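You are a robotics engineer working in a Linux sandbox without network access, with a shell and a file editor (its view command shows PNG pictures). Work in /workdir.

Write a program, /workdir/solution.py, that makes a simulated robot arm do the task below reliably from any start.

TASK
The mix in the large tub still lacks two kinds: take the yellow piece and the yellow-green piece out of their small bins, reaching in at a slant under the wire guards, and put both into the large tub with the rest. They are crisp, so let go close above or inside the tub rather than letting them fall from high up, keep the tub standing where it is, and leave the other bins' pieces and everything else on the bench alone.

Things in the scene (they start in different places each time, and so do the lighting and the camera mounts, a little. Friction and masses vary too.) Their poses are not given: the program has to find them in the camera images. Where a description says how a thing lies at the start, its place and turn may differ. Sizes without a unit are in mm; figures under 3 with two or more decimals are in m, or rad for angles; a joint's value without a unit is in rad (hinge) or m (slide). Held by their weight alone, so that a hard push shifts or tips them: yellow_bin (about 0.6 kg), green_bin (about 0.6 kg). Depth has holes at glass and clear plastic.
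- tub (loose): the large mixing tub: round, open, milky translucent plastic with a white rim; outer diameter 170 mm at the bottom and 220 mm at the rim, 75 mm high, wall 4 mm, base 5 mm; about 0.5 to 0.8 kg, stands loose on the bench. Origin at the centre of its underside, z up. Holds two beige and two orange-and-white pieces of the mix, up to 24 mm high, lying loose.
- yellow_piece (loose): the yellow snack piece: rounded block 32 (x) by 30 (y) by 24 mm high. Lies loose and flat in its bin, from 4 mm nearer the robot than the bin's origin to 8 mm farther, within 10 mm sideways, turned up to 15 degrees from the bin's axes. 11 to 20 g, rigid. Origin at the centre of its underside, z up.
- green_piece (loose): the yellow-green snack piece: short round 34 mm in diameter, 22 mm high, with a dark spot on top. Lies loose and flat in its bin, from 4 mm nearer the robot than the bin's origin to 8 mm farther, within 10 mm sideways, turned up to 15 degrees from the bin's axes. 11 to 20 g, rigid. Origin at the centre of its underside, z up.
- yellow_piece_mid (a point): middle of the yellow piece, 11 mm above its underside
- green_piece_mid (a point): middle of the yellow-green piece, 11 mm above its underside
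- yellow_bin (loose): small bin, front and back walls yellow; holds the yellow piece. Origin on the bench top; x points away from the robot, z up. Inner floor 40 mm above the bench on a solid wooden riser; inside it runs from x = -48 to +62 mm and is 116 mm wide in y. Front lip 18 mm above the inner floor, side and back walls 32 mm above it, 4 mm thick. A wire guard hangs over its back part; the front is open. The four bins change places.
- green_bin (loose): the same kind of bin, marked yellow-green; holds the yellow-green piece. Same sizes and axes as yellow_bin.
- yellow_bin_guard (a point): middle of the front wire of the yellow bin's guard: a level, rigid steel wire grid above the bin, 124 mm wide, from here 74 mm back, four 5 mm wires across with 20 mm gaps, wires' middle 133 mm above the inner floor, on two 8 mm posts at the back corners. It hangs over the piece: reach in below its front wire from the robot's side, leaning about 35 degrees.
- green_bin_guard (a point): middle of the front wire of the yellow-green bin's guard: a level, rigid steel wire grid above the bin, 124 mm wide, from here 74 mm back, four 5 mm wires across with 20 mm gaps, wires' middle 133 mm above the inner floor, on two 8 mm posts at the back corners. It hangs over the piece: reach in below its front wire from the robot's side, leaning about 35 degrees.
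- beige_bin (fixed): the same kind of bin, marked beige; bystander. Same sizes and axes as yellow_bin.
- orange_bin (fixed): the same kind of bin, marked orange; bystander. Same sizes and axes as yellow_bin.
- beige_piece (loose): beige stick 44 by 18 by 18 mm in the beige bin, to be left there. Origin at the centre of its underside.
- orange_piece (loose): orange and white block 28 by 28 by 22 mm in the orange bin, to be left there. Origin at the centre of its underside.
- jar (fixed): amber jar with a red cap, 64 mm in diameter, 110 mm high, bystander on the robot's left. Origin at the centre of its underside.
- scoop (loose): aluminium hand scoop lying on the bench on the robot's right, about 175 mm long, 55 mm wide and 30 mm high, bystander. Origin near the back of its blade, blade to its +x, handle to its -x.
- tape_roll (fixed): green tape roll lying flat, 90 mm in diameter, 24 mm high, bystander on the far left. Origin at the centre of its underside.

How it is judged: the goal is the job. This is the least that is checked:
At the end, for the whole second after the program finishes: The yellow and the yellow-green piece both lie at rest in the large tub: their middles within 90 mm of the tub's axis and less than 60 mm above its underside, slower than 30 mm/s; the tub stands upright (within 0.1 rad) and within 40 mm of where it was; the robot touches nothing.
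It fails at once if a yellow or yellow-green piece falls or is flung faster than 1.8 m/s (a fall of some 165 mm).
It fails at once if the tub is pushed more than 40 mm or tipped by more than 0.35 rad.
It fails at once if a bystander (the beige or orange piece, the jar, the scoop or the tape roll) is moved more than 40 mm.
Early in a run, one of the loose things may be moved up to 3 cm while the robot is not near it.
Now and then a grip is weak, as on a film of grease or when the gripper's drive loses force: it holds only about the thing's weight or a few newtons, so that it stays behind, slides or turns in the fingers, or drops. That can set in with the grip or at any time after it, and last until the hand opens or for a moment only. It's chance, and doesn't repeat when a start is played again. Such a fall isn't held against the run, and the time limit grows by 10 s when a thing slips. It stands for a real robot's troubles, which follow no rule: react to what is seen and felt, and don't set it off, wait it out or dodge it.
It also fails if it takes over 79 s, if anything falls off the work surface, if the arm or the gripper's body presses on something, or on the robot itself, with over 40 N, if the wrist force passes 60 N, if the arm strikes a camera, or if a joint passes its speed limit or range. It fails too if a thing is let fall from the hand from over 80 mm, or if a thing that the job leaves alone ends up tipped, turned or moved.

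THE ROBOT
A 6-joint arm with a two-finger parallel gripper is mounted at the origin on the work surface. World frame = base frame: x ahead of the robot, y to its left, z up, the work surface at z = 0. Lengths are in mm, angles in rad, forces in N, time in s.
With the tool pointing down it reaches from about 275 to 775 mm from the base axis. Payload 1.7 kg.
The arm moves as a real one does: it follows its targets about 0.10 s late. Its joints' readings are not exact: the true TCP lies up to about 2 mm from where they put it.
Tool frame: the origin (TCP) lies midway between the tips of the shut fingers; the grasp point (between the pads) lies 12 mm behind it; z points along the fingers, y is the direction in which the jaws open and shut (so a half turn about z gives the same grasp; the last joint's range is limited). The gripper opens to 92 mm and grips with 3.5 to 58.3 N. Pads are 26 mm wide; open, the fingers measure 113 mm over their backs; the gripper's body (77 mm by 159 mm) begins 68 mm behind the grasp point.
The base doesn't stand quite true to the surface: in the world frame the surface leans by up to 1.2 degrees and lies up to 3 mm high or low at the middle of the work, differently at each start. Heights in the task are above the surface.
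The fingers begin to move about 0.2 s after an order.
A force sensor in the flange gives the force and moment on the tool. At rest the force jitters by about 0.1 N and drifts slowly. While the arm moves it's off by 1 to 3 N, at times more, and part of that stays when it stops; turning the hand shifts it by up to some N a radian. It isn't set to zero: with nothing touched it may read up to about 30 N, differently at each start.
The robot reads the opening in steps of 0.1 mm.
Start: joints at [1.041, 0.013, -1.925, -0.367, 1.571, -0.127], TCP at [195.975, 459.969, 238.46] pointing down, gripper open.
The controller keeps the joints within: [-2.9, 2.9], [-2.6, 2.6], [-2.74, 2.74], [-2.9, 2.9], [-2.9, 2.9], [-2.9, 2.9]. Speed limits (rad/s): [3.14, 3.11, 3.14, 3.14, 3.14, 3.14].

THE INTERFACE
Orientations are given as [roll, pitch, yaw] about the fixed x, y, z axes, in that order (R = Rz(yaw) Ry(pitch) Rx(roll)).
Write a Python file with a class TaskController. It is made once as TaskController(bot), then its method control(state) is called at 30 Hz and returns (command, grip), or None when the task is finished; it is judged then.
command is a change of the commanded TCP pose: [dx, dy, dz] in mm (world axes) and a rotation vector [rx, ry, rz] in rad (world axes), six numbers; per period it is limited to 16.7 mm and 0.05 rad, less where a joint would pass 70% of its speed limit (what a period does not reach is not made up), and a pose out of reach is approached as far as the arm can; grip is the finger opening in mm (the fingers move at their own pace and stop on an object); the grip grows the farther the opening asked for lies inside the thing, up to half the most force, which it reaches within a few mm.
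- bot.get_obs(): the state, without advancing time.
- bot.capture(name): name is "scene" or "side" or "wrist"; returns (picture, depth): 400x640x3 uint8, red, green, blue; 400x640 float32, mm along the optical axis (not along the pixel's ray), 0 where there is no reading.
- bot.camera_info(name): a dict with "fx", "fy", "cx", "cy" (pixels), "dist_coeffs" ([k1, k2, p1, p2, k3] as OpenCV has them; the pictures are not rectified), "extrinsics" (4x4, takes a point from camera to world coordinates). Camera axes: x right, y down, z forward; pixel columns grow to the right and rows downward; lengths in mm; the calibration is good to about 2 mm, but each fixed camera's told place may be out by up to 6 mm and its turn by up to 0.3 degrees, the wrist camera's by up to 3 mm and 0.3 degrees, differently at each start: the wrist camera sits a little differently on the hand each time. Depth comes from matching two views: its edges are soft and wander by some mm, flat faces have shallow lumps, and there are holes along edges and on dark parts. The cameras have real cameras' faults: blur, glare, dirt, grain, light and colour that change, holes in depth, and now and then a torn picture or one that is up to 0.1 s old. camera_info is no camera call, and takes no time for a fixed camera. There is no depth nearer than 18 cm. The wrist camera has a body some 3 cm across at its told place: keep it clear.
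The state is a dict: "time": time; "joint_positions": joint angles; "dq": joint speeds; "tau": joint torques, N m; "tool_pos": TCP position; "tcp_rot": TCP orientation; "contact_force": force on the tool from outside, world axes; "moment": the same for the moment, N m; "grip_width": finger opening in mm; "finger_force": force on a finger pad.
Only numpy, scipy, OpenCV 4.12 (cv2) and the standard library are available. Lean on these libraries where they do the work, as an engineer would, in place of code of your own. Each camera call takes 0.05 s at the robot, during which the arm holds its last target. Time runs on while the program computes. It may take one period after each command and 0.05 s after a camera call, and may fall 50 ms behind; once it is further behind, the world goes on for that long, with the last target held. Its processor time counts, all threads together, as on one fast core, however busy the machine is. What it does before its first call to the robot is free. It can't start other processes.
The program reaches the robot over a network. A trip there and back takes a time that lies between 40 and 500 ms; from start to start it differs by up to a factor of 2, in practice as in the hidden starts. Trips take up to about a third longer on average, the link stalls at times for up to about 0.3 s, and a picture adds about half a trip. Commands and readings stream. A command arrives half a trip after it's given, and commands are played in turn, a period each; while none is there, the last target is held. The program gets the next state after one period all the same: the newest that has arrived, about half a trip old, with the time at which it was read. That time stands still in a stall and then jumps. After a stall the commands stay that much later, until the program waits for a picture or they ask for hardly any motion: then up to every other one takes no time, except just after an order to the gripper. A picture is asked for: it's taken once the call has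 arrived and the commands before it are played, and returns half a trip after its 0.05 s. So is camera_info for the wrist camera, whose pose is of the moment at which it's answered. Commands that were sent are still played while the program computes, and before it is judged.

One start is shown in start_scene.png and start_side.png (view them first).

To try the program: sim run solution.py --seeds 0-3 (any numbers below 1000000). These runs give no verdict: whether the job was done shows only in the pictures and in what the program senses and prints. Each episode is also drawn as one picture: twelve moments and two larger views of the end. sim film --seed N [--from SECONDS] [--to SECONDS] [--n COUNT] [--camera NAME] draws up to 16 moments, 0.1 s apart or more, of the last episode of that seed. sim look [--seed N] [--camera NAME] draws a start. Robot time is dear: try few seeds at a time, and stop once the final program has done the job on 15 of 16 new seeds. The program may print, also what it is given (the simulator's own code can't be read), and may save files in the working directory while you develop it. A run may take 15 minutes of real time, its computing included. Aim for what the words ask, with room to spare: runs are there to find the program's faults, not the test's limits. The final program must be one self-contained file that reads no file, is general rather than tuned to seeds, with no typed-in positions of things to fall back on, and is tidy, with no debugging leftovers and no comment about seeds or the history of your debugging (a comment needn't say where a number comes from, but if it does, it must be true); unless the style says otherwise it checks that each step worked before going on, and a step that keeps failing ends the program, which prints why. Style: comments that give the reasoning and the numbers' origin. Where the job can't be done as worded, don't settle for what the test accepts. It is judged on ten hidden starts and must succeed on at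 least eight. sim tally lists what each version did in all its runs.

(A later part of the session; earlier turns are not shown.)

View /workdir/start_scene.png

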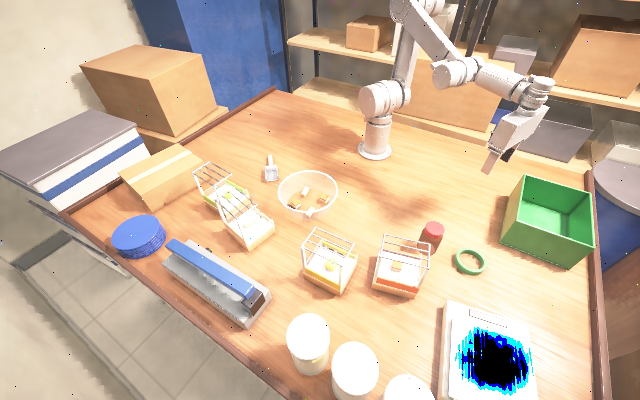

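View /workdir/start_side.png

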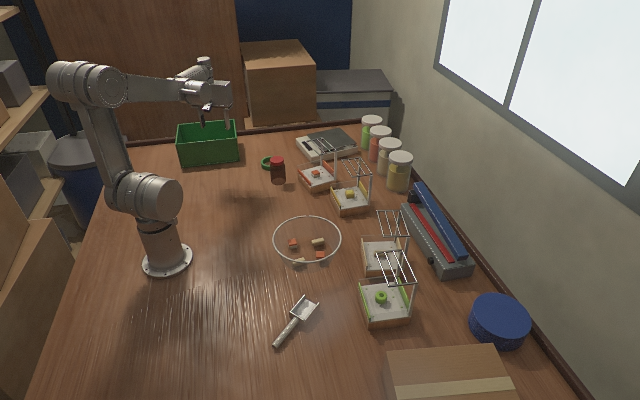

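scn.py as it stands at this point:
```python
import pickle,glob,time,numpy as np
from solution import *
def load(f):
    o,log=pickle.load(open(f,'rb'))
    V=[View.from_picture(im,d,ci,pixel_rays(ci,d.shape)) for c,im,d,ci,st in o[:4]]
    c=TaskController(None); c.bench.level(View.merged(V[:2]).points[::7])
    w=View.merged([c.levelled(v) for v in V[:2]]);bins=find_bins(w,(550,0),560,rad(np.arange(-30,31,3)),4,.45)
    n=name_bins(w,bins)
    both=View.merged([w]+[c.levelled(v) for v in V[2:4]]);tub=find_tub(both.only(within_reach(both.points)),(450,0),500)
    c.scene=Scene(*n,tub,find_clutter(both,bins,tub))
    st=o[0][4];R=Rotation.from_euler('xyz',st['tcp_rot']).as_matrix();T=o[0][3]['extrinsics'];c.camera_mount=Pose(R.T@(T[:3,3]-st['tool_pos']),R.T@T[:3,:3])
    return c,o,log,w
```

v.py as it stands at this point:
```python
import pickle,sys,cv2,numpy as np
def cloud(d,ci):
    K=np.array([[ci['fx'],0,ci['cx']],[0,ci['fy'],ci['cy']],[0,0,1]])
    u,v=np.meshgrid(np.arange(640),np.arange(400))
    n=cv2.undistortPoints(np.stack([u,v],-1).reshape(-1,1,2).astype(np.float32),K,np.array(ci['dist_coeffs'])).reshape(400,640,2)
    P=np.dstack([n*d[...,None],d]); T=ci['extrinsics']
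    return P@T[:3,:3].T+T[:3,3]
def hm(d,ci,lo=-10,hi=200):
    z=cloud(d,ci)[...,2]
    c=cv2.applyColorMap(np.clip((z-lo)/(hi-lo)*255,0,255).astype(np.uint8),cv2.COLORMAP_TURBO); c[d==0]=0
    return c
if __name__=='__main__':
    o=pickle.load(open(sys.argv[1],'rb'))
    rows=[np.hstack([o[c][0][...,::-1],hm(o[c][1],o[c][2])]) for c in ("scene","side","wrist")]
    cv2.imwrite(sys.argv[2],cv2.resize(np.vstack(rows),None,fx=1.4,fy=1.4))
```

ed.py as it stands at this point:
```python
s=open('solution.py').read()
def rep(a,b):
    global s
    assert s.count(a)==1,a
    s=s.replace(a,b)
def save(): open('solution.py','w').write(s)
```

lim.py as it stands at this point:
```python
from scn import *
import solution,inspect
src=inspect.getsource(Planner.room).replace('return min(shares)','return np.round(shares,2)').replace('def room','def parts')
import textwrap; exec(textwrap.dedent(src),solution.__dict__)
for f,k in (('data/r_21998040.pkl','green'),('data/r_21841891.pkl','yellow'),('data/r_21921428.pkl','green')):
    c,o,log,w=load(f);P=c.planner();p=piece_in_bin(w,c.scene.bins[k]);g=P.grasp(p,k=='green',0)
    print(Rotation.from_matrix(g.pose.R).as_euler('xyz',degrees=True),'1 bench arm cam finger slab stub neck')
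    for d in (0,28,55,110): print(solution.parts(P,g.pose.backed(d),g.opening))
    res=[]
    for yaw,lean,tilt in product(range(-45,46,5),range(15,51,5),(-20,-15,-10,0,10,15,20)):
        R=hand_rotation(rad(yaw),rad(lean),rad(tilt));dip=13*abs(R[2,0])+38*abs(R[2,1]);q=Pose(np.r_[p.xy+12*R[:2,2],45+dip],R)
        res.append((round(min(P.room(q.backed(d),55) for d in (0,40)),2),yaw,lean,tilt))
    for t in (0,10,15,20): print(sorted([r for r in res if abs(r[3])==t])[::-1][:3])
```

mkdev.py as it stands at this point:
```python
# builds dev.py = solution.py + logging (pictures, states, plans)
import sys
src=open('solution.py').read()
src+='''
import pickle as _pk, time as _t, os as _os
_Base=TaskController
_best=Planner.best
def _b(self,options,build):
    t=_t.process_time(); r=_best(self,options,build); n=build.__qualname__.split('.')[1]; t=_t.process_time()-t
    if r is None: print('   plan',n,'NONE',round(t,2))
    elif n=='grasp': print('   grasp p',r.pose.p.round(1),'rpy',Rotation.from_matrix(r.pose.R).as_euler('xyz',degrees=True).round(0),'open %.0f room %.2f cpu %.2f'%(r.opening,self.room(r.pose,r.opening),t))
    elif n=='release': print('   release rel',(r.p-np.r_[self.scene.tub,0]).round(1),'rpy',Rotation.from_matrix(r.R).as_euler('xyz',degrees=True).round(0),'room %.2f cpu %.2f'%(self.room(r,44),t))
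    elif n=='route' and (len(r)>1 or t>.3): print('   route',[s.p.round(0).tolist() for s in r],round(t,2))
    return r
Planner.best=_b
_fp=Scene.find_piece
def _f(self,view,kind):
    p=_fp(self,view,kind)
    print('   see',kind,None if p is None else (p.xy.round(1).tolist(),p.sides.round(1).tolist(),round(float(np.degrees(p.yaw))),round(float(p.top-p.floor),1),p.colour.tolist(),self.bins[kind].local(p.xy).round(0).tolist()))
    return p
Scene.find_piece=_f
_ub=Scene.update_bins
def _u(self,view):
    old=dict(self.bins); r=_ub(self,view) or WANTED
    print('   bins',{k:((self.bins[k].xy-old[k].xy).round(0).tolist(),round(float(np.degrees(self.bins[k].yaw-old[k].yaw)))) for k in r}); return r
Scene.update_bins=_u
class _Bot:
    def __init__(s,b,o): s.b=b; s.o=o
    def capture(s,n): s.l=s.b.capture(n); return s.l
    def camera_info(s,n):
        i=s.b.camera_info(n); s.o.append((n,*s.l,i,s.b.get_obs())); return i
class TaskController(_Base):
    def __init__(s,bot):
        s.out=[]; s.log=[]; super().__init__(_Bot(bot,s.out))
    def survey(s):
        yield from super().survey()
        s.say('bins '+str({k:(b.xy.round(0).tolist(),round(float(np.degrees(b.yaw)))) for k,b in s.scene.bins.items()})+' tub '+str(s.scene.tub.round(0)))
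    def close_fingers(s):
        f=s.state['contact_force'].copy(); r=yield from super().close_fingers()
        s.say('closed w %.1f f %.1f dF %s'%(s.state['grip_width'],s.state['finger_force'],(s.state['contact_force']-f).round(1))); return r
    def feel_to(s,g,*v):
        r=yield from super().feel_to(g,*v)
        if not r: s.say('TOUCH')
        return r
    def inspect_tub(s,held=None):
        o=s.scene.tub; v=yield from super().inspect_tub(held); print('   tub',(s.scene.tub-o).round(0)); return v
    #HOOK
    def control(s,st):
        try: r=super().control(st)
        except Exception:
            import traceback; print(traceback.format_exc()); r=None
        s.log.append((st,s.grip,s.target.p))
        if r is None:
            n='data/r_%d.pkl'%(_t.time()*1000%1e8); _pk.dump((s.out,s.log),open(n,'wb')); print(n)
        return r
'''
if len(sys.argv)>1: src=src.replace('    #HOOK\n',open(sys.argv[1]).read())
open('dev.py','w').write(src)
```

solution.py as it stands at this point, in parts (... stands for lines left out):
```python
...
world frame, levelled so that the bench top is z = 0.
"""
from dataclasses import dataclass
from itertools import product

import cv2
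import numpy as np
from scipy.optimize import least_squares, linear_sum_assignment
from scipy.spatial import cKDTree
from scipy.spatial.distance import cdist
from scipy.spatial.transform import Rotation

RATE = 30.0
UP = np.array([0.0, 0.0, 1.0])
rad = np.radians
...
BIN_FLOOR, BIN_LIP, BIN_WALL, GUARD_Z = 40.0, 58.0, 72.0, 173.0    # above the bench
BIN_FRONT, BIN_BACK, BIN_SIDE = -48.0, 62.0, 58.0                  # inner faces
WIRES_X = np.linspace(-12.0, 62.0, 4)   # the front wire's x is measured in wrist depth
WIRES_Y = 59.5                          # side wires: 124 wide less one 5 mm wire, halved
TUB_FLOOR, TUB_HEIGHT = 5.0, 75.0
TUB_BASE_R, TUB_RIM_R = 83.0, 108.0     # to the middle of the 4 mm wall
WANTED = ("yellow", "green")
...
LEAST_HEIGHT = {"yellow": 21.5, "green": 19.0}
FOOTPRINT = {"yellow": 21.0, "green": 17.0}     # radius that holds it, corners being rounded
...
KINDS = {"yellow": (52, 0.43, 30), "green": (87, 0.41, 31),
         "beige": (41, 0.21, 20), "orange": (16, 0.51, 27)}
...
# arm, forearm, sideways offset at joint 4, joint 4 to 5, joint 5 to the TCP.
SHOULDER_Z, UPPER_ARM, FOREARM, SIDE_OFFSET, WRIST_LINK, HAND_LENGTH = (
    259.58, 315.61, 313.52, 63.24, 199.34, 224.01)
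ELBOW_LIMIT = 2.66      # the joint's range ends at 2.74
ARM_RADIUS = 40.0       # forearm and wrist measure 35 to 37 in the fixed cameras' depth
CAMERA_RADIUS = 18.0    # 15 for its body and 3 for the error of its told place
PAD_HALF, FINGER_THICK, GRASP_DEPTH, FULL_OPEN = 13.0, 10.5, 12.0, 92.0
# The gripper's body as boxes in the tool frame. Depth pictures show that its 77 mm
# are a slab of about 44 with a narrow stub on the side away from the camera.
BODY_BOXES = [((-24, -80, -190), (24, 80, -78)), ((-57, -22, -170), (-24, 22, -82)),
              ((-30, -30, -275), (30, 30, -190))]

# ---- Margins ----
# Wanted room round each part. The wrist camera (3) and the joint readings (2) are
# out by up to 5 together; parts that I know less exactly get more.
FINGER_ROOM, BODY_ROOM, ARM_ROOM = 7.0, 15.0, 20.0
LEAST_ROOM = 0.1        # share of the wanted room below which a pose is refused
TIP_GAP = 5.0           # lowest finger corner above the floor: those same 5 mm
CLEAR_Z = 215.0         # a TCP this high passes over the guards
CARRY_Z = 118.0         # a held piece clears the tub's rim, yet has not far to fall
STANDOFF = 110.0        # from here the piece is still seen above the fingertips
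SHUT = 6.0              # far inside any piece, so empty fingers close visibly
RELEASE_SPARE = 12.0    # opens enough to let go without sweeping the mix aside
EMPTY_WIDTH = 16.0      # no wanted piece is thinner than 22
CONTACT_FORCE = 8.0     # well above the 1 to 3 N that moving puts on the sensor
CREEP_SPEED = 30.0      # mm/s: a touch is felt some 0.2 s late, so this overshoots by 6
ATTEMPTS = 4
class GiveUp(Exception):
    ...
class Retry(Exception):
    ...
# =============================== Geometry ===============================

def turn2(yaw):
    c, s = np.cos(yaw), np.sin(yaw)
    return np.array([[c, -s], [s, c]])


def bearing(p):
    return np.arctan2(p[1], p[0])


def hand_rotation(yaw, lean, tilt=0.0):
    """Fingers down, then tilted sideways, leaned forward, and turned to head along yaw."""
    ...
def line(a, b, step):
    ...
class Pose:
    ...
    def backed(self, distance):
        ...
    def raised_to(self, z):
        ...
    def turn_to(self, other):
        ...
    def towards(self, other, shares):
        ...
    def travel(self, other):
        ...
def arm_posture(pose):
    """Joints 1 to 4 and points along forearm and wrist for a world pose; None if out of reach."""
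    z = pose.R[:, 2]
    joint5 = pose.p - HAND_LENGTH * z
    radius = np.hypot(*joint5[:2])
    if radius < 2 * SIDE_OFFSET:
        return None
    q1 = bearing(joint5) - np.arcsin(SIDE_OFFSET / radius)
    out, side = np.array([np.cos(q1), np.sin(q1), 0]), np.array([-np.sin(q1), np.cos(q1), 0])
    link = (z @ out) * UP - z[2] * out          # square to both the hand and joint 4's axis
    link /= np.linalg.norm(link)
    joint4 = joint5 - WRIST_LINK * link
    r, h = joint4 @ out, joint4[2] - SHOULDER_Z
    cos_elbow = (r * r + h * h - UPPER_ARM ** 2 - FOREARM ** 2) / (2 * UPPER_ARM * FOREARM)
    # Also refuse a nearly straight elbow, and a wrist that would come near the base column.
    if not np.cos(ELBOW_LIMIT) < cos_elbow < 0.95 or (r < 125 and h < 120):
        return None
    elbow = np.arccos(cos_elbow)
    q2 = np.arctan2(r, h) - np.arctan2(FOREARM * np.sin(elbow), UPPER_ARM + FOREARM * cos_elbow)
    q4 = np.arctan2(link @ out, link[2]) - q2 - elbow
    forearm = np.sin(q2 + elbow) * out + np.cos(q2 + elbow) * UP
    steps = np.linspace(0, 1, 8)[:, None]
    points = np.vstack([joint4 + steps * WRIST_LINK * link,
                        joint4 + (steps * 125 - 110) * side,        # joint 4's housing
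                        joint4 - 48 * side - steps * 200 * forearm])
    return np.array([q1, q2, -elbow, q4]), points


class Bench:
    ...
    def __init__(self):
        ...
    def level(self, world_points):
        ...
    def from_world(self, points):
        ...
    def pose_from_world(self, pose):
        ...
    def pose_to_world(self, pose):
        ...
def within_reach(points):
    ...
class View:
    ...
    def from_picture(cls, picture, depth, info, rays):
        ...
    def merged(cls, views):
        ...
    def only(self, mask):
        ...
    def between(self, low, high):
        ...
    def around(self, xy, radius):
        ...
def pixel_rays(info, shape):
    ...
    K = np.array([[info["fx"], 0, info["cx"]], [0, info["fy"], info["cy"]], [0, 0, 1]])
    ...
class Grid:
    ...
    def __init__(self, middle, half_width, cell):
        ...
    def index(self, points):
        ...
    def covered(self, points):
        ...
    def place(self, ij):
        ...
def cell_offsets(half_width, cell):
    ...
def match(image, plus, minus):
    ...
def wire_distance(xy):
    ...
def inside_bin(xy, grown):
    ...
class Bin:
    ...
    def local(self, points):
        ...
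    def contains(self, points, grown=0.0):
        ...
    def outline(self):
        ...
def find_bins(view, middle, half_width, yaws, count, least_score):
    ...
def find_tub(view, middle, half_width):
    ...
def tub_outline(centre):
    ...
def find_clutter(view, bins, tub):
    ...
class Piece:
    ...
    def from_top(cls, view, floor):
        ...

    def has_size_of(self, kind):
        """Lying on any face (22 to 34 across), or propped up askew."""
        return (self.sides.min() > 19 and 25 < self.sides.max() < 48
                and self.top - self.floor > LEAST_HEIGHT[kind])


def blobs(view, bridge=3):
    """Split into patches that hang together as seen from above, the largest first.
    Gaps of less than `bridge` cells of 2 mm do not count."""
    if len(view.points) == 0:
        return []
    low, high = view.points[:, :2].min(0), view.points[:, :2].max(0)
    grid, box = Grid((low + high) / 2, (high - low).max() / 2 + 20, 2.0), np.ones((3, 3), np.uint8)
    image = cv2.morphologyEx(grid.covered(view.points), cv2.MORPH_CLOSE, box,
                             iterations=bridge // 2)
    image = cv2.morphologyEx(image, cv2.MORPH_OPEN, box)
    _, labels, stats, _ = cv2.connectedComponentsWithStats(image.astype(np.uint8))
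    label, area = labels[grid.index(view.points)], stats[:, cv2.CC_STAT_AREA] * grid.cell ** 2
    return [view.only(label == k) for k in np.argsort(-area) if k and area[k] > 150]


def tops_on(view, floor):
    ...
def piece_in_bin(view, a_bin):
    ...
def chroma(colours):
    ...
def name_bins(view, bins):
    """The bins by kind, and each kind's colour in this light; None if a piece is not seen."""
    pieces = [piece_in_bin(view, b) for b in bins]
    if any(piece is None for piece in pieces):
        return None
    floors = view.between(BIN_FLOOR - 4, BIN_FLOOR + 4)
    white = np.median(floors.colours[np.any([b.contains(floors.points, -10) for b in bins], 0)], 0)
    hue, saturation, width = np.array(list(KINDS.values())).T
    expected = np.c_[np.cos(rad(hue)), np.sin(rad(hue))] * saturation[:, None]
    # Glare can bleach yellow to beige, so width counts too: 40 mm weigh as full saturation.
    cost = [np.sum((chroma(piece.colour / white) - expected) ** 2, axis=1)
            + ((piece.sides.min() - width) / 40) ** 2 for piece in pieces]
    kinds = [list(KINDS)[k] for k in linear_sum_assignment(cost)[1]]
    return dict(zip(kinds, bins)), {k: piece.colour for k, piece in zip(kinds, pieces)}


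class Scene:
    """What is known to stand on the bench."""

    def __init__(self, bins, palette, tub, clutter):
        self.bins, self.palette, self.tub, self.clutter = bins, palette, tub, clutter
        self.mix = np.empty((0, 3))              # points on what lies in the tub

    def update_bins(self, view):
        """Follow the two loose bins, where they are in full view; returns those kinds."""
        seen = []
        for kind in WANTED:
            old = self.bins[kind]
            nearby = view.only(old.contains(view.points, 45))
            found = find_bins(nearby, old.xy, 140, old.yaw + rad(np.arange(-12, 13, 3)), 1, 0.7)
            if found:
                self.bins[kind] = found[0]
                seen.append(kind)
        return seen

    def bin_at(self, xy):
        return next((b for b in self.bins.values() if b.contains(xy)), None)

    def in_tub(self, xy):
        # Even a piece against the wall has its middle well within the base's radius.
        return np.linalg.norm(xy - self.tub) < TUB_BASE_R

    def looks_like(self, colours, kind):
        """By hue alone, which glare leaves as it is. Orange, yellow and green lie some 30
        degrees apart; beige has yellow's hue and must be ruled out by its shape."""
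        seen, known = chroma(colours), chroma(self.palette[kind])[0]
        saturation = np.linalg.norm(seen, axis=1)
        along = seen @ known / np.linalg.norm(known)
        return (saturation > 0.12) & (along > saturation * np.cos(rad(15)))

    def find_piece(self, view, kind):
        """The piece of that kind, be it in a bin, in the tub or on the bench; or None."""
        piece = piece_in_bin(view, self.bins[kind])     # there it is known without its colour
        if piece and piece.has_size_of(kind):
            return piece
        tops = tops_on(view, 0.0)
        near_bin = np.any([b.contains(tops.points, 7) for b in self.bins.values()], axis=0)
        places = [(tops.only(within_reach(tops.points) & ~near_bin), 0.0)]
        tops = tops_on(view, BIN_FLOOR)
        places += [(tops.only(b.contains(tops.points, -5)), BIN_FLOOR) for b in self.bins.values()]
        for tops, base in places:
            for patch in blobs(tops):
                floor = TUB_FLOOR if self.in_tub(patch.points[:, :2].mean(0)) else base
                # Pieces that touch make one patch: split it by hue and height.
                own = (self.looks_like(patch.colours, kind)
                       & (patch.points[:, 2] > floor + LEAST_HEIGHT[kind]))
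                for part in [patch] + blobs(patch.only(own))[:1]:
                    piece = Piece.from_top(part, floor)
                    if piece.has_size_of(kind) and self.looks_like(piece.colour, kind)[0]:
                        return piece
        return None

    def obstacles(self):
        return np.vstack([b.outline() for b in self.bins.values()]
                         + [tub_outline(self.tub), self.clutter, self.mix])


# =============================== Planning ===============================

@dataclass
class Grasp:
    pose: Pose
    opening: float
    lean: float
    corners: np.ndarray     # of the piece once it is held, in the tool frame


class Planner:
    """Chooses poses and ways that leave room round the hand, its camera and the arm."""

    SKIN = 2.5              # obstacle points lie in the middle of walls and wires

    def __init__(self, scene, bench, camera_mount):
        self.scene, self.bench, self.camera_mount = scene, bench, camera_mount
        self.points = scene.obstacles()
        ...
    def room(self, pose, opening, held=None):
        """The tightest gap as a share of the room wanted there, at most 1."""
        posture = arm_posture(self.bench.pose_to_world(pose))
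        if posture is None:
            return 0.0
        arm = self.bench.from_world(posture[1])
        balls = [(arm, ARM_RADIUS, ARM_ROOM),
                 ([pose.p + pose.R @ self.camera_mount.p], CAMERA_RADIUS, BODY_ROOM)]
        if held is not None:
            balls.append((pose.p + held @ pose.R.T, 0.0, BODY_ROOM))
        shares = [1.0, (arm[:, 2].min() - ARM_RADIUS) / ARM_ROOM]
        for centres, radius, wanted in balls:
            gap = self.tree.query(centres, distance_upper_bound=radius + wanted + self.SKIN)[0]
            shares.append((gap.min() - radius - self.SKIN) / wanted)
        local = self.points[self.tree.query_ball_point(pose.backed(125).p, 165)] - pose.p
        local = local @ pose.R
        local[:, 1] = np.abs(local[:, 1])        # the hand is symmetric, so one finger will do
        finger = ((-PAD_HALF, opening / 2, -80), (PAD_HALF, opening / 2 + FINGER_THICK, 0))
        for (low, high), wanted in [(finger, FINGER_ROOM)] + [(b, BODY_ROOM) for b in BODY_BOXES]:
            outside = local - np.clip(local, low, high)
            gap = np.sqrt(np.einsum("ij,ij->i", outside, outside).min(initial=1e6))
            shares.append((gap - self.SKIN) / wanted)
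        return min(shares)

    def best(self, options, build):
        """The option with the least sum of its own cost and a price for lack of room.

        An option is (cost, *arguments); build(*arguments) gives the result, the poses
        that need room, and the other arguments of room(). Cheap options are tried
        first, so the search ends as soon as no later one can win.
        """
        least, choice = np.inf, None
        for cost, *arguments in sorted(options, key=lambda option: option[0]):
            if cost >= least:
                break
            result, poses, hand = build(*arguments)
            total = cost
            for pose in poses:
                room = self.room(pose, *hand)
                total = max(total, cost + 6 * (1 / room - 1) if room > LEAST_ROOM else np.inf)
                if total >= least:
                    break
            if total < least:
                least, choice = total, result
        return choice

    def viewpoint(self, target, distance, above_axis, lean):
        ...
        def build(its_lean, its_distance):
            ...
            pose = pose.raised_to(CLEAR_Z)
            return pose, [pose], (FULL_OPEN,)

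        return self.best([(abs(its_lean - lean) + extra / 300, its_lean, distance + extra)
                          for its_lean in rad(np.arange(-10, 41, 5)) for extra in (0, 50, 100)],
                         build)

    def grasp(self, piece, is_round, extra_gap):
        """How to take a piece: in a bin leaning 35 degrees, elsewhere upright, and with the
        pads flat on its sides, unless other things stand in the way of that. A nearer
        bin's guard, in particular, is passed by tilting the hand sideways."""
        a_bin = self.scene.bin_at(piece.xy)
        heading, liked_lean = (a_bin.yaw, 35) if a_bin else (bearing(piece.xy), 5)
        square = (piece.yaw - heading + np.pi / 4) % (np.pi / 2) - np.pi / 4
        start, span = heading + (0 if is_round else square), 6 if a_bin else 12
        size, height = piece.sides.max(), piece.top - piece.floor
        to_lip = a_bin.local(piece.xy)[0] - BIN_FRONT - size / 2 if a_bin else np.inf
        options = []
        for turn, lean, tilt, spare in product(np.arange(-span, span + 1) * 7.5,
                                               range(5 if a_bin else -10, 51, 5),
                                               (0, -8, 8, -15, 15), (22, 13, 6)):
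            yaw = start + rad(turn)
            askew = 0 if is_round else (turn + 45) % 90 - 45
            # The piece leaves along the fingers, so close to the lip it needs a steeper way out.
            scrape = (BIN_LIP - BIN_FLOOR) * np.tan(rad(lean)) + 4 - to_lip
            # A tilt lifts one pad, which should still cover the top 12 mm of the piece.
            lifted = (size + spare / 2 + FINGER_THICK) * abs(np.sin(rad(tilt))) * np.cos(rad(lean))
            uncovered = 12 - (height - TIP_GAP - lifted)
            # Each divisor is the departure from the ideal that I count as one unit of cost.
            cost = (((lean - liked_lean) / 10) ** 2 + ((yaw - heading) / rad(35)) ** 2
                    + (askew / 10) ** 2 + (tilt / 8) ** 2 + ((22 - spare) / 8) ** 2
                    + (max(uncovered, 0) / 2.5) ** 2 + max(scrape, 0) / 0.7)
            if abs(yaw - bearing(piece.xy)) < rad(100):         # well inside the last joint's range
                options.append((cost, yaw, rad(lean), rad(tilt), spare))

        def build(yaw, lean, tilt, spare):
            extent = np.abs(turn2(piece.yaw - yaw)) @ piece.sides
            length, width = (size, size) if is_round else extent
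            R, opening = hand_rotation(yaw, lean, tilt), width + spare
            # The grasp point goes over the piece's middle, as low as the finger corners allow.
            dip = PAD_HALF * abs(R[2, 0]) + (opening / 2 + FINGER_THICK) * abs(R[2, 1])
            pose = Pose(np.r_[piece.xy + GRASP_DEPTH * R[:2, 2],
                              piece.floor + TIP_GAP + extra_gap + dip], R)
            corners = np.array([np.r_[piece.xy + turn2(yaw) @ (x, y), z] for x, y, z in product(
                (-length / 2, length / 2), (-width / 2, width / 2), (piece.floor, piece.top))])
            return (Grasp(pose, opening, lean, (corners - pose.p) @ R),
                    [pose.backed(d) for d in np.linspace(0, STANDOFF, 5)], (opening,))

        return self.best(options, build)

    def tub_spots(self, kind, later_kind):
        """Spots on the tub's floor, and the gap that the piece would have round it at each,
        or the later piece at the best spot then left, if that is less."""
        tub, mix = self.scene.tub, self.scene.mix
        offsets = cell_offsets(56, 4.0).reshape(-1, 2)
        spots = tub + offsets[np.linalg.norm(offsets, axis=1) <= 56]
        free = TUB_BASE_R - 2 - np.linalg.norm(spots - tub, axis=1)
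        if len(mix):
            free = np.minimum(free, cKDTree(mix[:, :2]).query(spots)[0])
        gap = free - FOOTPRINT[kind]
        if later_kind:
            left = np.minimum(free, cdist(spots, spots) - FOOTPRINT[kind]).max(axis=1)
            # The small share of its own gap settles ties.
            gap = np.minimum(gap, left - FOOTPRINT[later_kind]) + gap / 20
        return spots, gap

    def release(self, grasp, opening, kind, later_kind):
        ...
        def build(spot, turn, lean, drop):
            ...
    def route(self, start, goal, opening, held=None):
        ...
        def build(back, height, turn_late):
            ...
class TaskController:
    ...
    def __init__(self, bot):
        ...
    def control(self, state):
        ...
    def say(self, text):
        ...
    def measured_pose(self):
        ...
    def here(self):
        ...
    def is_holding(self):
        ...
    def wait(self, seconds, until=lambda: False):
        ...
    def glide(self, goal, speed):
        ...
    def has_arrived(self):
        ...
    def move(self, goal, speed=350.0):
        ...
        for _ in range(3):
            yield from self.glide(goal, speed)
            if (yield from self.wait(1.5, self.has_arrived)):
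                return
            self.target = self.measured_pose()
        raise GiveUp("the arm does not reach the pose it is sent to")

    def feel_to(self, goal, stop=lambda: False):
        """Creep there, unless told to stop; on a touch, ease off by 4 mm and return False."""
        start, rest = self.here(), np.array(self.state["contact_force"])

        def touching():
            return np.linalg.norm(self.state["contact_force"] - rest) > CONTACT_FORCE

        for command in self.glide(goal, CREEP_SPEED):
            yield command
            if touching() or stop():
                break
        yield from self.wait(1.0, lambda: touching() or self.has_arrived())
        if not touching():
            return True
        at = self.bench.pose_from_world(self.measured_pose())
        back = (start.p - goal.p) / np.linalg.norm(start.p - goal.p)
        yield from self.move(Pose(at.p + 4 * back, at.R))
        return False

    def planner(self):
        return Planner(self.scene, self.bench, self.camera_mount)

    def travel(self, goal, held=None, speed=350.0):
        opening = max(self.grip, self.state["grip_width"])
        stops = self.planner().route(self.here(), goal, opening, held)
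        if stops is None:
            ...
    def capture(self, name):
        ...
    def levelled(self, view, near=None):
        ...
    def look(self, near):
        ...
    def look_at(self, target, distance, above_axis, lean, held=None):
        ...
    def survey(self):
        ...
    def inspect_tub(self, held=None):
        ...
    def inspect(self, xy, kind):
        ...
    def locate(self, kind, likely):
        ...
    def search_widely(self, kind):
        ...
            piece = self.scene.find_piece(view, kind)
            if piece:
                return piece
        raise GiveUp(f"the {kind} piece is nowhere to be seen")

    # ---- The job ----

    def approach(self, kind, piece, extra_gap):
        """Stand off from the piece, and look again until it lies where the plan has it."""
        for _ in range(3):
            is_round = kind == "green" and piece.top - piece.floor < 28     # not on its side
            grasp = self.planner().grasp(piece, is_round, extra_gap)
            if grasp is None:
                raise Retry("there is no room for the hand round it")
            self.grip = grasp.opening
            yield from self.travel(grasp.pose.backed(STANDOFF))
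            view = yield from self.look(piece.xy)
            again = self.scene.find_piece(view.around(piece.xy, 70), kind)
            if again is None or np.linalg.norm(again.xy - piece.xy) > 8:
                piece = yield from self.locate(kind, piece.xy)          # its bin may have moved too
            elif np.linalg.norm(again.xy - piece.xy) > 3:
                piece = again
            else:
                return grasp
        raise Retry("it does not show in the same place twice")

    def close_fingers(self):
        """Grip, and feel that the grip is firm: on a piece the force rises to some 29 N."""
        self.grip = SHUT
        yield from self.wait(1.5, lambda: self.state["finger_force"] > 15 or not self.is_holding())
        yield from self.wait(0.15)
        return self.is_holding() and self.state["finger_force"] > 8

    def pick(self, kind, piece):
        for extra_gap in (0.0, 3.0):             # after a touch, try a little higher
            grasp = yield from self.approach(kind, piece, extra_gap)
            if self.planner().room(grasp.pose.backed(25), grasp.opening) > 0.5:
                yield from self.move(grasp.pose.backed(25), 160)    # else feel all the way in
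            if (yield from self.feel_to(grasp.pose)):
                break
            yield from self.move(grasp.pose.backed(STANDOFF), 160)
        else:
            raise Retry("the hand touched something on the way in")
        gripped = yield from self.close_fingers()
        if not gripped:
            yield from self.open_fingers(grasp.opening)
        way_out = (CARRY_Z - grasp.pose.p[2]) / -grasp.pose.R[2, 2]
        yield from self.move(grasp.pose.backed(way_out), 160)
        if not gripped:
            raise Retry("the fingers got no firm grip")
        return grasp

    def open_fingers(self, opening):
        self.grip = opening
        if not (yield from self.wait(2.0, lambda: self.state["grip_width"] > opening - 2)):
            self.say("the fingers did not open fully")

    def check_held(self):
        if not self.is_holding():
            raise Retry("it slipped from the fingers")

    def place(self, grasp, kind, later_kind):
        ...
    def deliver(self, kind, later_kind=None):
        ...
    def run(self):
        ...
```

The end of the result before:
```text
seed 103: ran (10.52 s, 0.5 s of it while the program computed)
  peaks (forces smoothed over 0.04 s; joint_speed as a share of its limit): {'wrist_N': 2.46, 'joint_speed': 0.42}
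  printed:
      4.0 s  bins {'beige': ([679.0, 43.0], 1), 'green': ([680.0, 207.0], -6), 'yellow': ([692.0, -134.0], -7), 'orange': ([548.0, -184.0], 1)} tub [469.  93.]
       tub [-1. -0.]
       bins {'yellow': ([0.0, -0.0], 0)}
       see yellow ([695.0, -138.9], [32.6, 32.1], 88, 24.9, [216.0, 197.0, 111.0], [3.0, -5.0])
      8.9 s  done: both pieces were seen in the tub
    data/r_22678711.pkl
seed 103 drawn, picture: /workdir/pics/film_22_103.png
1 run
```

```bash
cd /workdir; cat > lim2.py <<'E'
from scn import *
import solution,inspect,textwrap
from scipy.spatial import ConvexHull
src=inspect.getsource(Planner.room).replace('return min(shares)','return np.round(shares,2)').replace('def room','def parts')
exec(textwrap.dedent(src),solution.__dict__)
V=np.array(list(product((-22,22),(-79.5,79.5),(-185,-85)))+list(product((-55,),(-10,15),(-115,-90))),float);H=ConvexHull(V).equations
for f in ('data/r_21656971.pkl','data/r_21841891.pkl','data/r_21921428.pkl','data/r_21998040.pkl','data/r_22266649.pkl'):
    c,o,log,w=load(f);O=np.vstack([b.outline() for b in c.scene.bins.values()]+[tub_outline(c.scene.tub)]);m=[1e9]*3
    for st,g,p in log[::2]:
        P=c.bench.pose_from_world(Pose(st['tool_pos'],Rotation.from_euler('xyz',st['tcp_rot']).as_matrix()));L=(O-P.p)@P.R
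        for i,(lo,hi) in enumerate((((-55,-79.5,-185),(22,79.5,-80)),((-38.5,-79.5,-185),(38.5,79.5,-80)))):
            m[i]=min(m[i],np.maximum(lo-L,L-hi).max(1).min()-2.5)
        m[2]=min(m[2],(L@H[:,:3].T+H[:,3]).max(1).min()-2.5)
    print(f,'bbox, centred box, hull',np.round(m,1))
c,o,log,w=load('data/r_22678711.pkl');P=c.planner();p=piece_in_bin(w,c.scene.bins['yellow']);print(p)
res=[]
for yaw,lean,tilt,dx in product(range(-30,31,3),range(15,46,3),(-30,-25,-20,-15,-8,0),(-4,0,4)):
    R=hand_rotation(rad(yaw),rad(lean),rad(tilt));dip=13*abs(R[2,0])+30*abs(R[2,1]);q=Pose(np.r_[p.xy+12*R[:2,2]+[dx,0],45+dip],R)
    r0=P.room(q,46)
    if r0>-.1: res.append((round(float(min([r0]+[P.room(q.backed(d),46) for d in (20,40,60,80,110)])),2),round(float(r0),2),yaw,lean,tilt,dx,solution.parts(P,q,46)[2:].tolist()))
for t in (0,-8,-15,-20,-25,-30):
    print(t);[print('  ',r) for r in sorted([r for r in res if r[4]==t])[::-1][:2]+sorted([r for r in res if r[4]==t],key=lambda r:-r[1])[:1]]
E
python3 lim2.py; cat > shape2.py <<'E'
import pickle,glob,numpy as np,cv2
from scipy.spatial.transform import Rotation as Rot
from v import cloud
ims=[np.full((900,800,3),255,np.uint8) for _ in range(2)]
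for k in range(2):
    for t in range(-200,300,20):
        j=400+t*4;i=860-t*4;cv2.line(ims[k],(j,0),(j,900),(200,200,200));cv2.line(ims[k],(0,i),(900,i),(200,200,200));cv2.putText(ims[k],str(t),(j,12),0,.4,0);cv2.putText(ims[k],str(t),(0,i),0,.4,0)
for f in glob.glob('data/[qr]_*'):
    o,log=pickle.load(open(f,'rb'))
    for n,(c,im,d,ci,st) in enumerate(o):
        if c!='wrist':
            col=(200,0,0) if c=='side' else (0,0,200)
            ok=(d>0)&(cv2.dilate(d,np.ones((3,3)))-d<60)
            P=cloud(d,ci)[ok];R=Rot.from_euler('xyz',st['tcp_rot']).as_matrix()
            Q=(P[P[:,2]>195]-st['tool_pos'])@R;Q=Q[(abs(Q[:,:2]).max(1)<95)&(Q[:,2]>-210)&(Q[:,2]<8)]
            for q in Q:
                cv2.circle(ims[0],(int(400+4*q[0]),int(860+4*q[2])),1,col)
                if q[0]<-32 or q[2]>-90: cv2.circle(ims[1],(int(400+4*q[1]),int(860+4*q[2])),1,col)
cv2.imwrite('a.png',np.hstack(ims))
E
python3 shape2.py
```

View /workdir/a.png

```text
data/r_21656971.pkl bbox, centred box, hull [-14.2   0.9  -2. ]
data/r_21841891.pkl bbox, centred box, hull [ 9.  -4.1 11.6]
data/r_21921428.pkl bbox, centred box, hull [ 1.7 -3.7 11. ]
data/r_21998040.pkl bbox, centred box, hull [-26.3  -9.8  -9.8]
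data/r_22266649.pkl bbox, centred box, hull [ 5.9  2.8 14.7]
Piece(xy=array([ 693.6663208 , -137.35253906]), yaw=np.float64(1.5686668631872693), sides=array([30.32286263, 34.73277664]), floor=40.0, top=np.float64(65.25258780568038), colour=array([209., 183., 103.], dtype=float32))
0
-8
-15
-20
-25
-30
   (-0.1, -0.1, 0, 27, -30, -4, [0.83, inf, 2.47, -0.1, 0.03, 2.58])
   (-0.1, -0.1, 0, 27, -30, -4, [0.83, inf, 2.47, -0.1, 0.03, 2.58])
```

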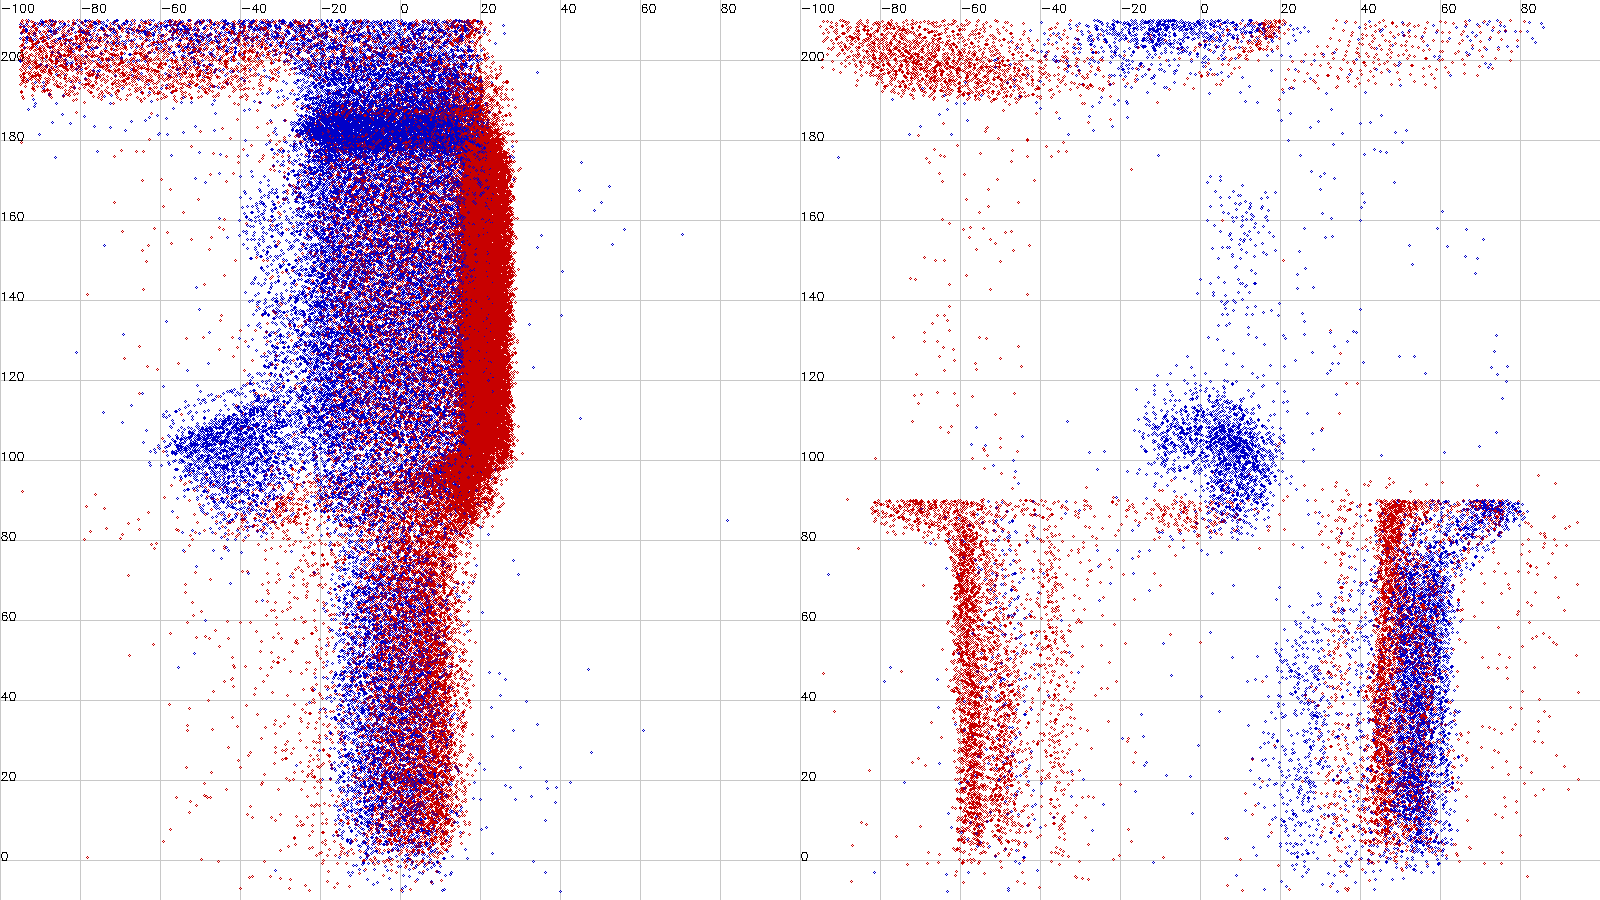

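```bash
cd /workdir; cat > lim3.py <<'E'
from scn import *
import solution,inspect,textwrap
from scipy.optimize import differential_evolution
solution.BODY_BOXES=[((-21.5,-80,-186),(21.5,80,-80)),((-57,-17,-118),(-21,17,-82)),((-38,-15,-172),(-21,15,-118)),((-28,-28,-275),(28,28,-186))]
solution.FINGER_ROOM=7.5;solution.ARM_ROOM=15
src=inspect.getsource(Planner.room).replace('return min(shares)','return np.round(15*np.array(shares),1)').replace('def room','def parts')
exec(textwrap.dedent(src),solution.__dict__)
c,o,log,w=load('data/r_22678711.pkl');P=c.planner();p=piece_in_bin(w,c.scene.bins['yellow'])
def pose(v):
    yaw,lean,tilt,dx=v[:4]
    R=hand_rotation(rad(yaw),rad(lean),rad(tilt));dip=13*abs(R[2,0])+30*abs(R[2,1]);return Pose(np.r_[p.xy+12*R[:2,2]+[dx,0],45+dip],R)
for T,D,ds in ((8,6,(0,)),(15,6,(0,)),(22,6,(0,)),(30,6,(0,)),(15,12,(0,)),(8,8,(0,15,30,45,60,80,110)),(15,8,(0,15,30,45,60,80,110)),(22,8,(0,15,30,45,60,80,110))):
    r=differential_evolution(lambda v:-min(P.room(pose(v).backed(d),46) for d in ds),[(-25,25),(10,40),(-T,T),(-D,D)],seed=0,maxiter=40,popsize=12,polish=False)
    print(T,D,len(ds),round(-r.fun*15,1),r.x.round(1),solution.parts(P,pose(r.x),46)[2:])
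E
python3 lim3.py
```

```text
8 6 1 -1.0 [-5.1 17.5  8.  -5.5] [ inf  inf 34.6 -1.  -0.9 -1.  41.1]
15 6 1 -2.4 [-4.9 22.  -1.1  5.3] [12.2  inf 41.5 -2.  -2.4  0.4 36.8]
22 6 1 2.2 [-10.3  26.2 -12.4   5.7] [ inf  inf 37.4  2.2  2.2 11.6 39.6]
30 6 1 2.2 [-10.3  26.1 -12.4   5.6] [ inf  inf 37.4  2.2  2.2 11.6 39.8]
15 12 1 -2.5 [  2.   26.8  -3.6 -10.6] [ 8.1  inf 35.1 -2.5 -2.5 -2.5 29.7]
8 8 7 -2.5 [-6.3 25.4 -1.6  3.3] [ 9.2  inf 41.3 -0.6 -2.5 -2.5 32. ]
15 8 7 2.4 [ -9.9  27.1 -12.3   7.9] [ inf  inf 38.3  2.4  2.4 11.5 37.9]
22 8 7 2.3 [ -9.9  27.1 -12.3   7.9] [ inf  inf 38.4  2.4  2.3 11.5 37.9]
```

```bash
cd /workdir; python3 - <<'E'
from ed import *
import ed
def between(x,y,new):
    a=ed.s.index(x); b=ed.s.index(y,a); rep(ed.s[a:b],new)
between("# The gripper's body as boxes","# ---- Margins",'''# The gripper's body as boxes in the tool frame, measured in the fixed cameras' depth. Its
# 77 mm are a slab with a narrow stub and a cable on the side away from the wrist camera.
BODY_BOXES = [((-21.5, -80, -186), (21.5, 80, -80)), ((-57, -17, -118), (-21, 17, -82)),
              ((-38, -15, -172), (-21, 15, -118)), ((-28, -28, -275), (28, 28, -186))]

''')
rep('''LEAST_ROOM = 0.1        # share of the wanted room below which a pose is refused
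''','''TIGHT_ROOM = 0.6        # with less than this share of the wanted room, the hand creeps
LEAST_ROOM = 0.05       # and with less than this, a pose is refused
''')
rep('FINGER_ROOM, BODY_ROOM, ARM_ROOM = 7.0, 15.0, 20.0','FINGER_ROOM, BODY_ROOM, ARM_ROOM = 7.0, 16.0, 20.0')
rep('import least_squares, linear_sum_assignment','import least_squares, linear_sum_assignment, minimize')
rep('''    corners: np.ndarray     # of the piece once it is held, in the tool frame
''','''    corners: np.ndarray     # of the piece once it is held, in the tool frame
    is_tight: bool = False

    def way_in(self):
        return [self.pose.backed(distance) for distance in (0, 20, 40, 60, 85, STANDOFF)]


def price(room):
    """The cost of lacking room: it grows ever faster, and from a fifth on in a straight line."""
    return 6 * (1 / room - 1) if room > 0.2 else 24 + 150 * (0.2 - room)
''')
rep('''"""The tightest gap as a share of the room wanted there, at most 1."""''','''"""The tightest gap as a share of the room wanted there: at most 1, below 0 in a clash."""''')
rep('''            return 0.0
        arm =''','''            return -2.0
        arm =''')
rep('''            outside = local - np.clip(local, low, high)
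            gap = np.sqrt(np.einsum("ij,ij->i", outside, outside).min(initial=1e6))
            shares''','''            beyond = np.maximum(low - local, local - high)
            gap = beyond.max(axis=1).min(initial=1e3)           # exact if a point is inside
            if 0 < gap < wanted + self.SKIN:
                gap = np.linalg.norm(np.maximum(beyond, 0), axis=1).min()
            shares''')
rep('def best(self, options, build):','def best(self, options, build, least_room=LEAST_ROOM):')
rep('cost + 6 * (1 / room - 1) if room > LEAST_ROOM else np.inf','cost + price(room) if room > least_room else np.inf')
between('    def grasp(self, piece','    def tub_spots','''    def grasp(self, piece, is_round):
        """How to take a piece: in a bin leaning 35 degrees, elsewhere upright, and with the
        pads flat on its sides, unless other things stand in the way of that. A nearer
        bin's guard, in particular, is passed by tilting the hand sideways.

        A grasp has five numbers: turn, lean and tilt in degrees, the opening to spare,
        and how far ahead of the piece's middle the pads go.
        """
        a_bin = self.scene.bin_at(piece.xy)
        heading, liked_lean = (a_bin.yaw, 35) if a_bin else (bearing(piece.xy), 5)
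        square = 0 if is_round else (piece.yaw - heading + np.pi / 4) % (np.pi / 2) - np.pi / 4
        size, height = piece.sides.max(), piece.top - piece.floor
        to_lip = a_bin.local(piece.xy)[0] - BIN_FRONT - size / 2 if a_bin else np.inf

        def dislike(turn, lean, tilt, spare, ahead):
            askew = 0 if is_round else (turn + 45) % 90 - 45
            # The piece leaves along the fingers, so close to the lip it needs a steeper way out.
            scrape = (BIN_LIP - BIN_FLOOR) * np.tan(rad(lean)) + 4 - to_lip
            # A tilt lifts one pad, which should still cover the top 12 mm of the piece.
            lifted = (size + spare / 2 + FINGER_THICK) * abs(np.sin(rad(tilt))) * np.cos(rad(lean))
            uncovered = 12 - (height - TIP_GAP - lifted)
            # Each divisor is the departure from the ideal that I count as one unit of cost.
            return (((lean - liked_lean) / 10) ** 2 + ((square + rad(turn)) / rad(35)) ** 2
                    + (askew / 10) ** 2 + (tilt / 8) ** 2 + ((22 - spare) / 8) ** 2
                    + (ahead / 4) ** 2 + (max(uncovered, 0) / 2.5) ** 2 + max(scrape, 0) / 0.7)

        def make(turn, lean, tilt, spare, ahead):
            yaw = heading + square + rad(turn)
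            extent = np.abs(turn2(piece.yaw - yaw)) @ piece.sides
            length, width = (size, size) if is_round else extent
            R, opening = hand_rotation(yaw, rad(lean), rad(tilt)), width + spare
            # The grasp point goes over the piece, as low as the finger corners allow.
            dip = PAD_HALF * abs(R[2, 0]) + (opening / 2 + FINGER_THICK) * abs(R[2, 1])
            pose = Pose(np.r_[piece.xy + GRASP_DEPTH * R[:2, 2] + turn2(yaw) @ (ahead, 0),
                              piece.floor + TIP_GAP + dip], R)
            corners = np.array([np.r_[piece.xy + turn2(yaw) @ (x, y), z] for x, y, z in product(
                (-length / 2, length / 2), (-width / 2, width / 2), (piece.floor, piece.top))])
            return Grasp(pose, opening, rad(lean), (corners - pose.p) @ R)

        def build(*numbers):
            grasp = make(*numbers)
            return np.array(numbers), grasp.way_in(), (grasp.opening,)

        def room_for(numbers):
            grasp = make(*numbers)
            return min(self.room(pose, grasp.opening) for pose in grasp.way_in())

        most_turn, least_lean = (45, 5) if a_bin else (90, -10)
        grid = product(np.arange(-most_turn, most_turn + 1, 7.5), range(least_lean, 51, 5),
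                       (0, -8, 8, -15, 15), (22, 12), (0,))
        numbers = self.best([(dislike(*n), *n) for n in grid], build, least_room=-np.inf)
        # A slot between two guards can be narrower than the grid's steps, so refine.
        for _ in range(2):
            if room_for(numbers) < 0.8:
                first_steps = np.diag([5.0, 3.0, 5.0, -4.0, 4.0])
                numbers = minimize(
                    lambda n: dislike(*n) + price(room_for(n)), numbers, method="Nelder-Mead",
                    bounds=[(-most_turn, most_turn), (least_lean, 50), (-18, 18), (6, 22), (-7, 7)],
                    options={"initial_simplex": np.vstack([numbers, numbers + first_steps]),
                             "maxfev": 200, "xatol": 0.3, "fatol": 0.05}).x
        grasp, room = make(*numbers), room_for(numbers)
        grasp.is_tight = room < TIGHT_ROOM
        return grasp if room > LEAST_ROOM else None

''')
rep('''in full view; returns those kinds."""
        seen = []
''','''in full view."""
''')
rep('''                seen.append(kind)
        return seen
''','')
rep('''

def blobs(view''','''
    def is_gone_from(self, view):
        """Whether bare floor shows where it lay. What a wire hides tells nothing."""
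        spot = view.around(self.xy, self.sides.min() / 2 - 3).between(self.floor - 6, self.top + 9)
        return np.sum(spot.points[:, 2] < self.floor + 8) > 10 + 0.1 * len(spot.points)


def blobs(view''')
between('    def feel_to','    def planner','''    def feel_to(self, goal, stop=lambda: False):
        """Creep there, unless told to stop. On a touch, ease off by 4 mm and return the
        direction in which the hand was pushed; else None."""
        start, rest = self.here(), np.array(self.state["contact_force"])

        def touching():
            return np.linalg.norm(self.state["contact_force"] - rest) > CONTACT_FORCE

        for command in self.glide(goal, CREEP_SPEED):
            yield command
            if touching() or stop():
                break
        yield from self.wait(1.0, lambda: touching() or self.has_arrived())
        if not touching():
            return None
        push = unit(self.state["contact_force"] - rest)
        at = self.bench.pose_from_world(self.measured_pose())
        yield from self.move(Pose(at.p + 4 * unit(start.p - goal.p), at.R))
        return push

''')
rep('''def bearing(p):''','''def unit(v):
    return v / max(np.linalg.norm(v), 1e-9)


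def bearing(p):''')
rep('''    link = (z @ out) * UP - z[2] * out          # square to both the hand and joint 4's axis
    link /= np.linalg.norm(link)
''','''    link = unit((z @ out) * UP - z[2] * out)    # square to both the hand and joint 4's axis
''')
between('    def approach','    def close_fingers','''    def approach(self, kind, piece):
        """Stand off from the piece, and see that it still lies where the plan has it."""
        is_round = kind == "green" and piece.top - piece.floor < 28     # not on its side
        grasp = self.planner().grasp(piece, is_round)
        if grasp is None:
            raise Retry("there is no room for the hand round it")
        self.grip = grasp.opening
        yield from self.travel(grasp.pose.backed(STANDOFF))
        if piece.is_gone_from((yield from self.look(piece.xy))):
            raise Retry("it has moved")
        return grasp

''')
between('    def pick(','    def open_fingers','''    def pick(self, kind, piece):
        grasp = yield from self.approach(kind, piece)
        # At 160 mm/s the hand strays up to 3 mm from a straight line: too much for a tight way.
        speed = 50 if grasp.is_tight else 160
        if not grasp.is_tight:
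            yield from self.move(grasp.pose.backed(25), speed)
        for _ in range(3):
            push = yield from self.feel_to(grasp.pose)
            if push is None:
                break
            self.say("touched something on the way in; giving way by 3 mm")
            grasp.pose = Pose(grasp.pose.p + 3 * push, grasp.pose.R)
            grasp.corners = grasp.corners - 3 * push @ grasp.pose.R
        gripped = push is None and (yield from self.close_fingers())
        if not gripped:
            yield from self.open_fingers(grasp.opening)
        way_out = (CARRY_Z - grasp.pose.p[2]) / -grasp.pose.R[2, 2]
        yield from self.move(grasp.pose.backed(way_out), speed)
        if not gripped:
            raise Retry("the fingers got no firm grip" if push is None else "the way in is blocked")
        return grasp

''')
save()
s=open('mkdev.py').read()
s=s.replace('def _b(self,options,build):','def _b(self,options,build,**k):').replace('_best(self,options,build)','_best(self,options,build,**k)')
a=s.index("    elif n=='grasp'");b=s.index("    elif n=='release'");s=s[:a]+s[b:]
s=s.replace("Planner.best=_b","""Planner.best=_b
_g=Planner.grasp
def _gg(self,*a):
    t=_t.process_time(); r=_g(self,*a); t=_t.process_time()-t
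    if r: print('   grasp p',r.pose.p.round(1),'rpy',Rotation.from_matrix(r.pose.R).as_euler('xyz',degrees=True).round(0),'open %.0f room %.2f cpu %.2f'%(r.opening,min(self.room(p,r.opening) for p in r.way_in()),t))
    return r
Planner.grasp=_gg""").replace("if not r: s.say('TOUCH')","if r is not None: s.say('TOUCH %s'%r.round(2))")
open('mkdev.py','w').write(s)
E
cat > gr.py <<'E'
from scn import *
for f in sorted(glob.glob('data/r_*')):
    c,o,log,w=load(f);P=c.planner();out=[]
    for k in WANTED:
        t=time.process_time();g=P.grasp(piece_in_bin(w,c.scene.bins[k]),k=='green');t=time.process_time()-t
        out.append('None %.1f'%t if g is None else '%s open %.0f room %.2f %.1fs'%(Rotation.from_matrix(g.pose.R).as_euler('xyz',degrees=True).round(0),g.opening,min(P.room(p,g.opening) for p in g.way_in()),t))
    print(f,*out,sep=' | ')
E
OPENBLAS_NUM_THREADS=1 python3 gr.py
```

```text
data/r_21639497.pkl | [180. -35.  19.] open 53 room 1.00 0.1s | [180. -35.  -1.] open 55 room 1.00 0.0s
data/r_21656971.pkl | [180. -35.  13.] open 52 room 1.00 0.0s | [172. -30.  -3.] open 54 room 0.88 0.3s
data/r_21841891.pkl | [172. -34.  -5.] open 58 room 0.75 1.3s | [180. -30.  -4.] open 55 room 1.00 0.1s
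data/r_21846083.pkl | [180. -30.  -3.] open 57 room 0.82 0.1s | [180. -35.   4.] open 54 room 1.00 0.0s
data/r_21913068.pkl | [180. -30.   1.] open 56 room 1.00 0.1s | [180. -35.  -2.] open 56 room 1.00 0.0s
data/r_21921428.pkl | [180. -30. -10.] open 56 room 1.00 0.1s | [-172.  -45.   -4.] open 56 room 1.00 0.3s
data/r_21998040.pkl | [180. -30.   6.] open 54 room 1.00 0.0s | [-171.  -28.    5.] open 53 room 0.68 2.4s
data/r_22069475.pkl | [180. -30.   8.] open 57 room 1.00 0.1s | [180. -35.  -1.] open 55 room 1.00 0.0s
data/r_22259034.pkl | [180. -30.   7.] open 56 room 1.00 0.1s | [180. -35.  -8.] open 54 room 1.00 0.0s
data/r_22266649.pkl | [180. -35.  18.] open 52 room 1.00 0.0s | [180. -35.   1.] open 54 room 1.00 0.0s
data/r_22284926.pkl | [180. -30.   1.] open 53 room 1.00 0.1s | [180. -35.   5.] open 54 room 1.00 0.1s
data/r_22452129.pkl | [180. -35. -10.] open 54 room 1.00 0.1s | [180. -35.  21.] open 53 room 1.00 0.0s
data/r_22678711.pkl | [167. -25. -11.] open 54 room 0.12 3.2s | [180. -30.  -6.] open 54 room 1.00 0.1s
```

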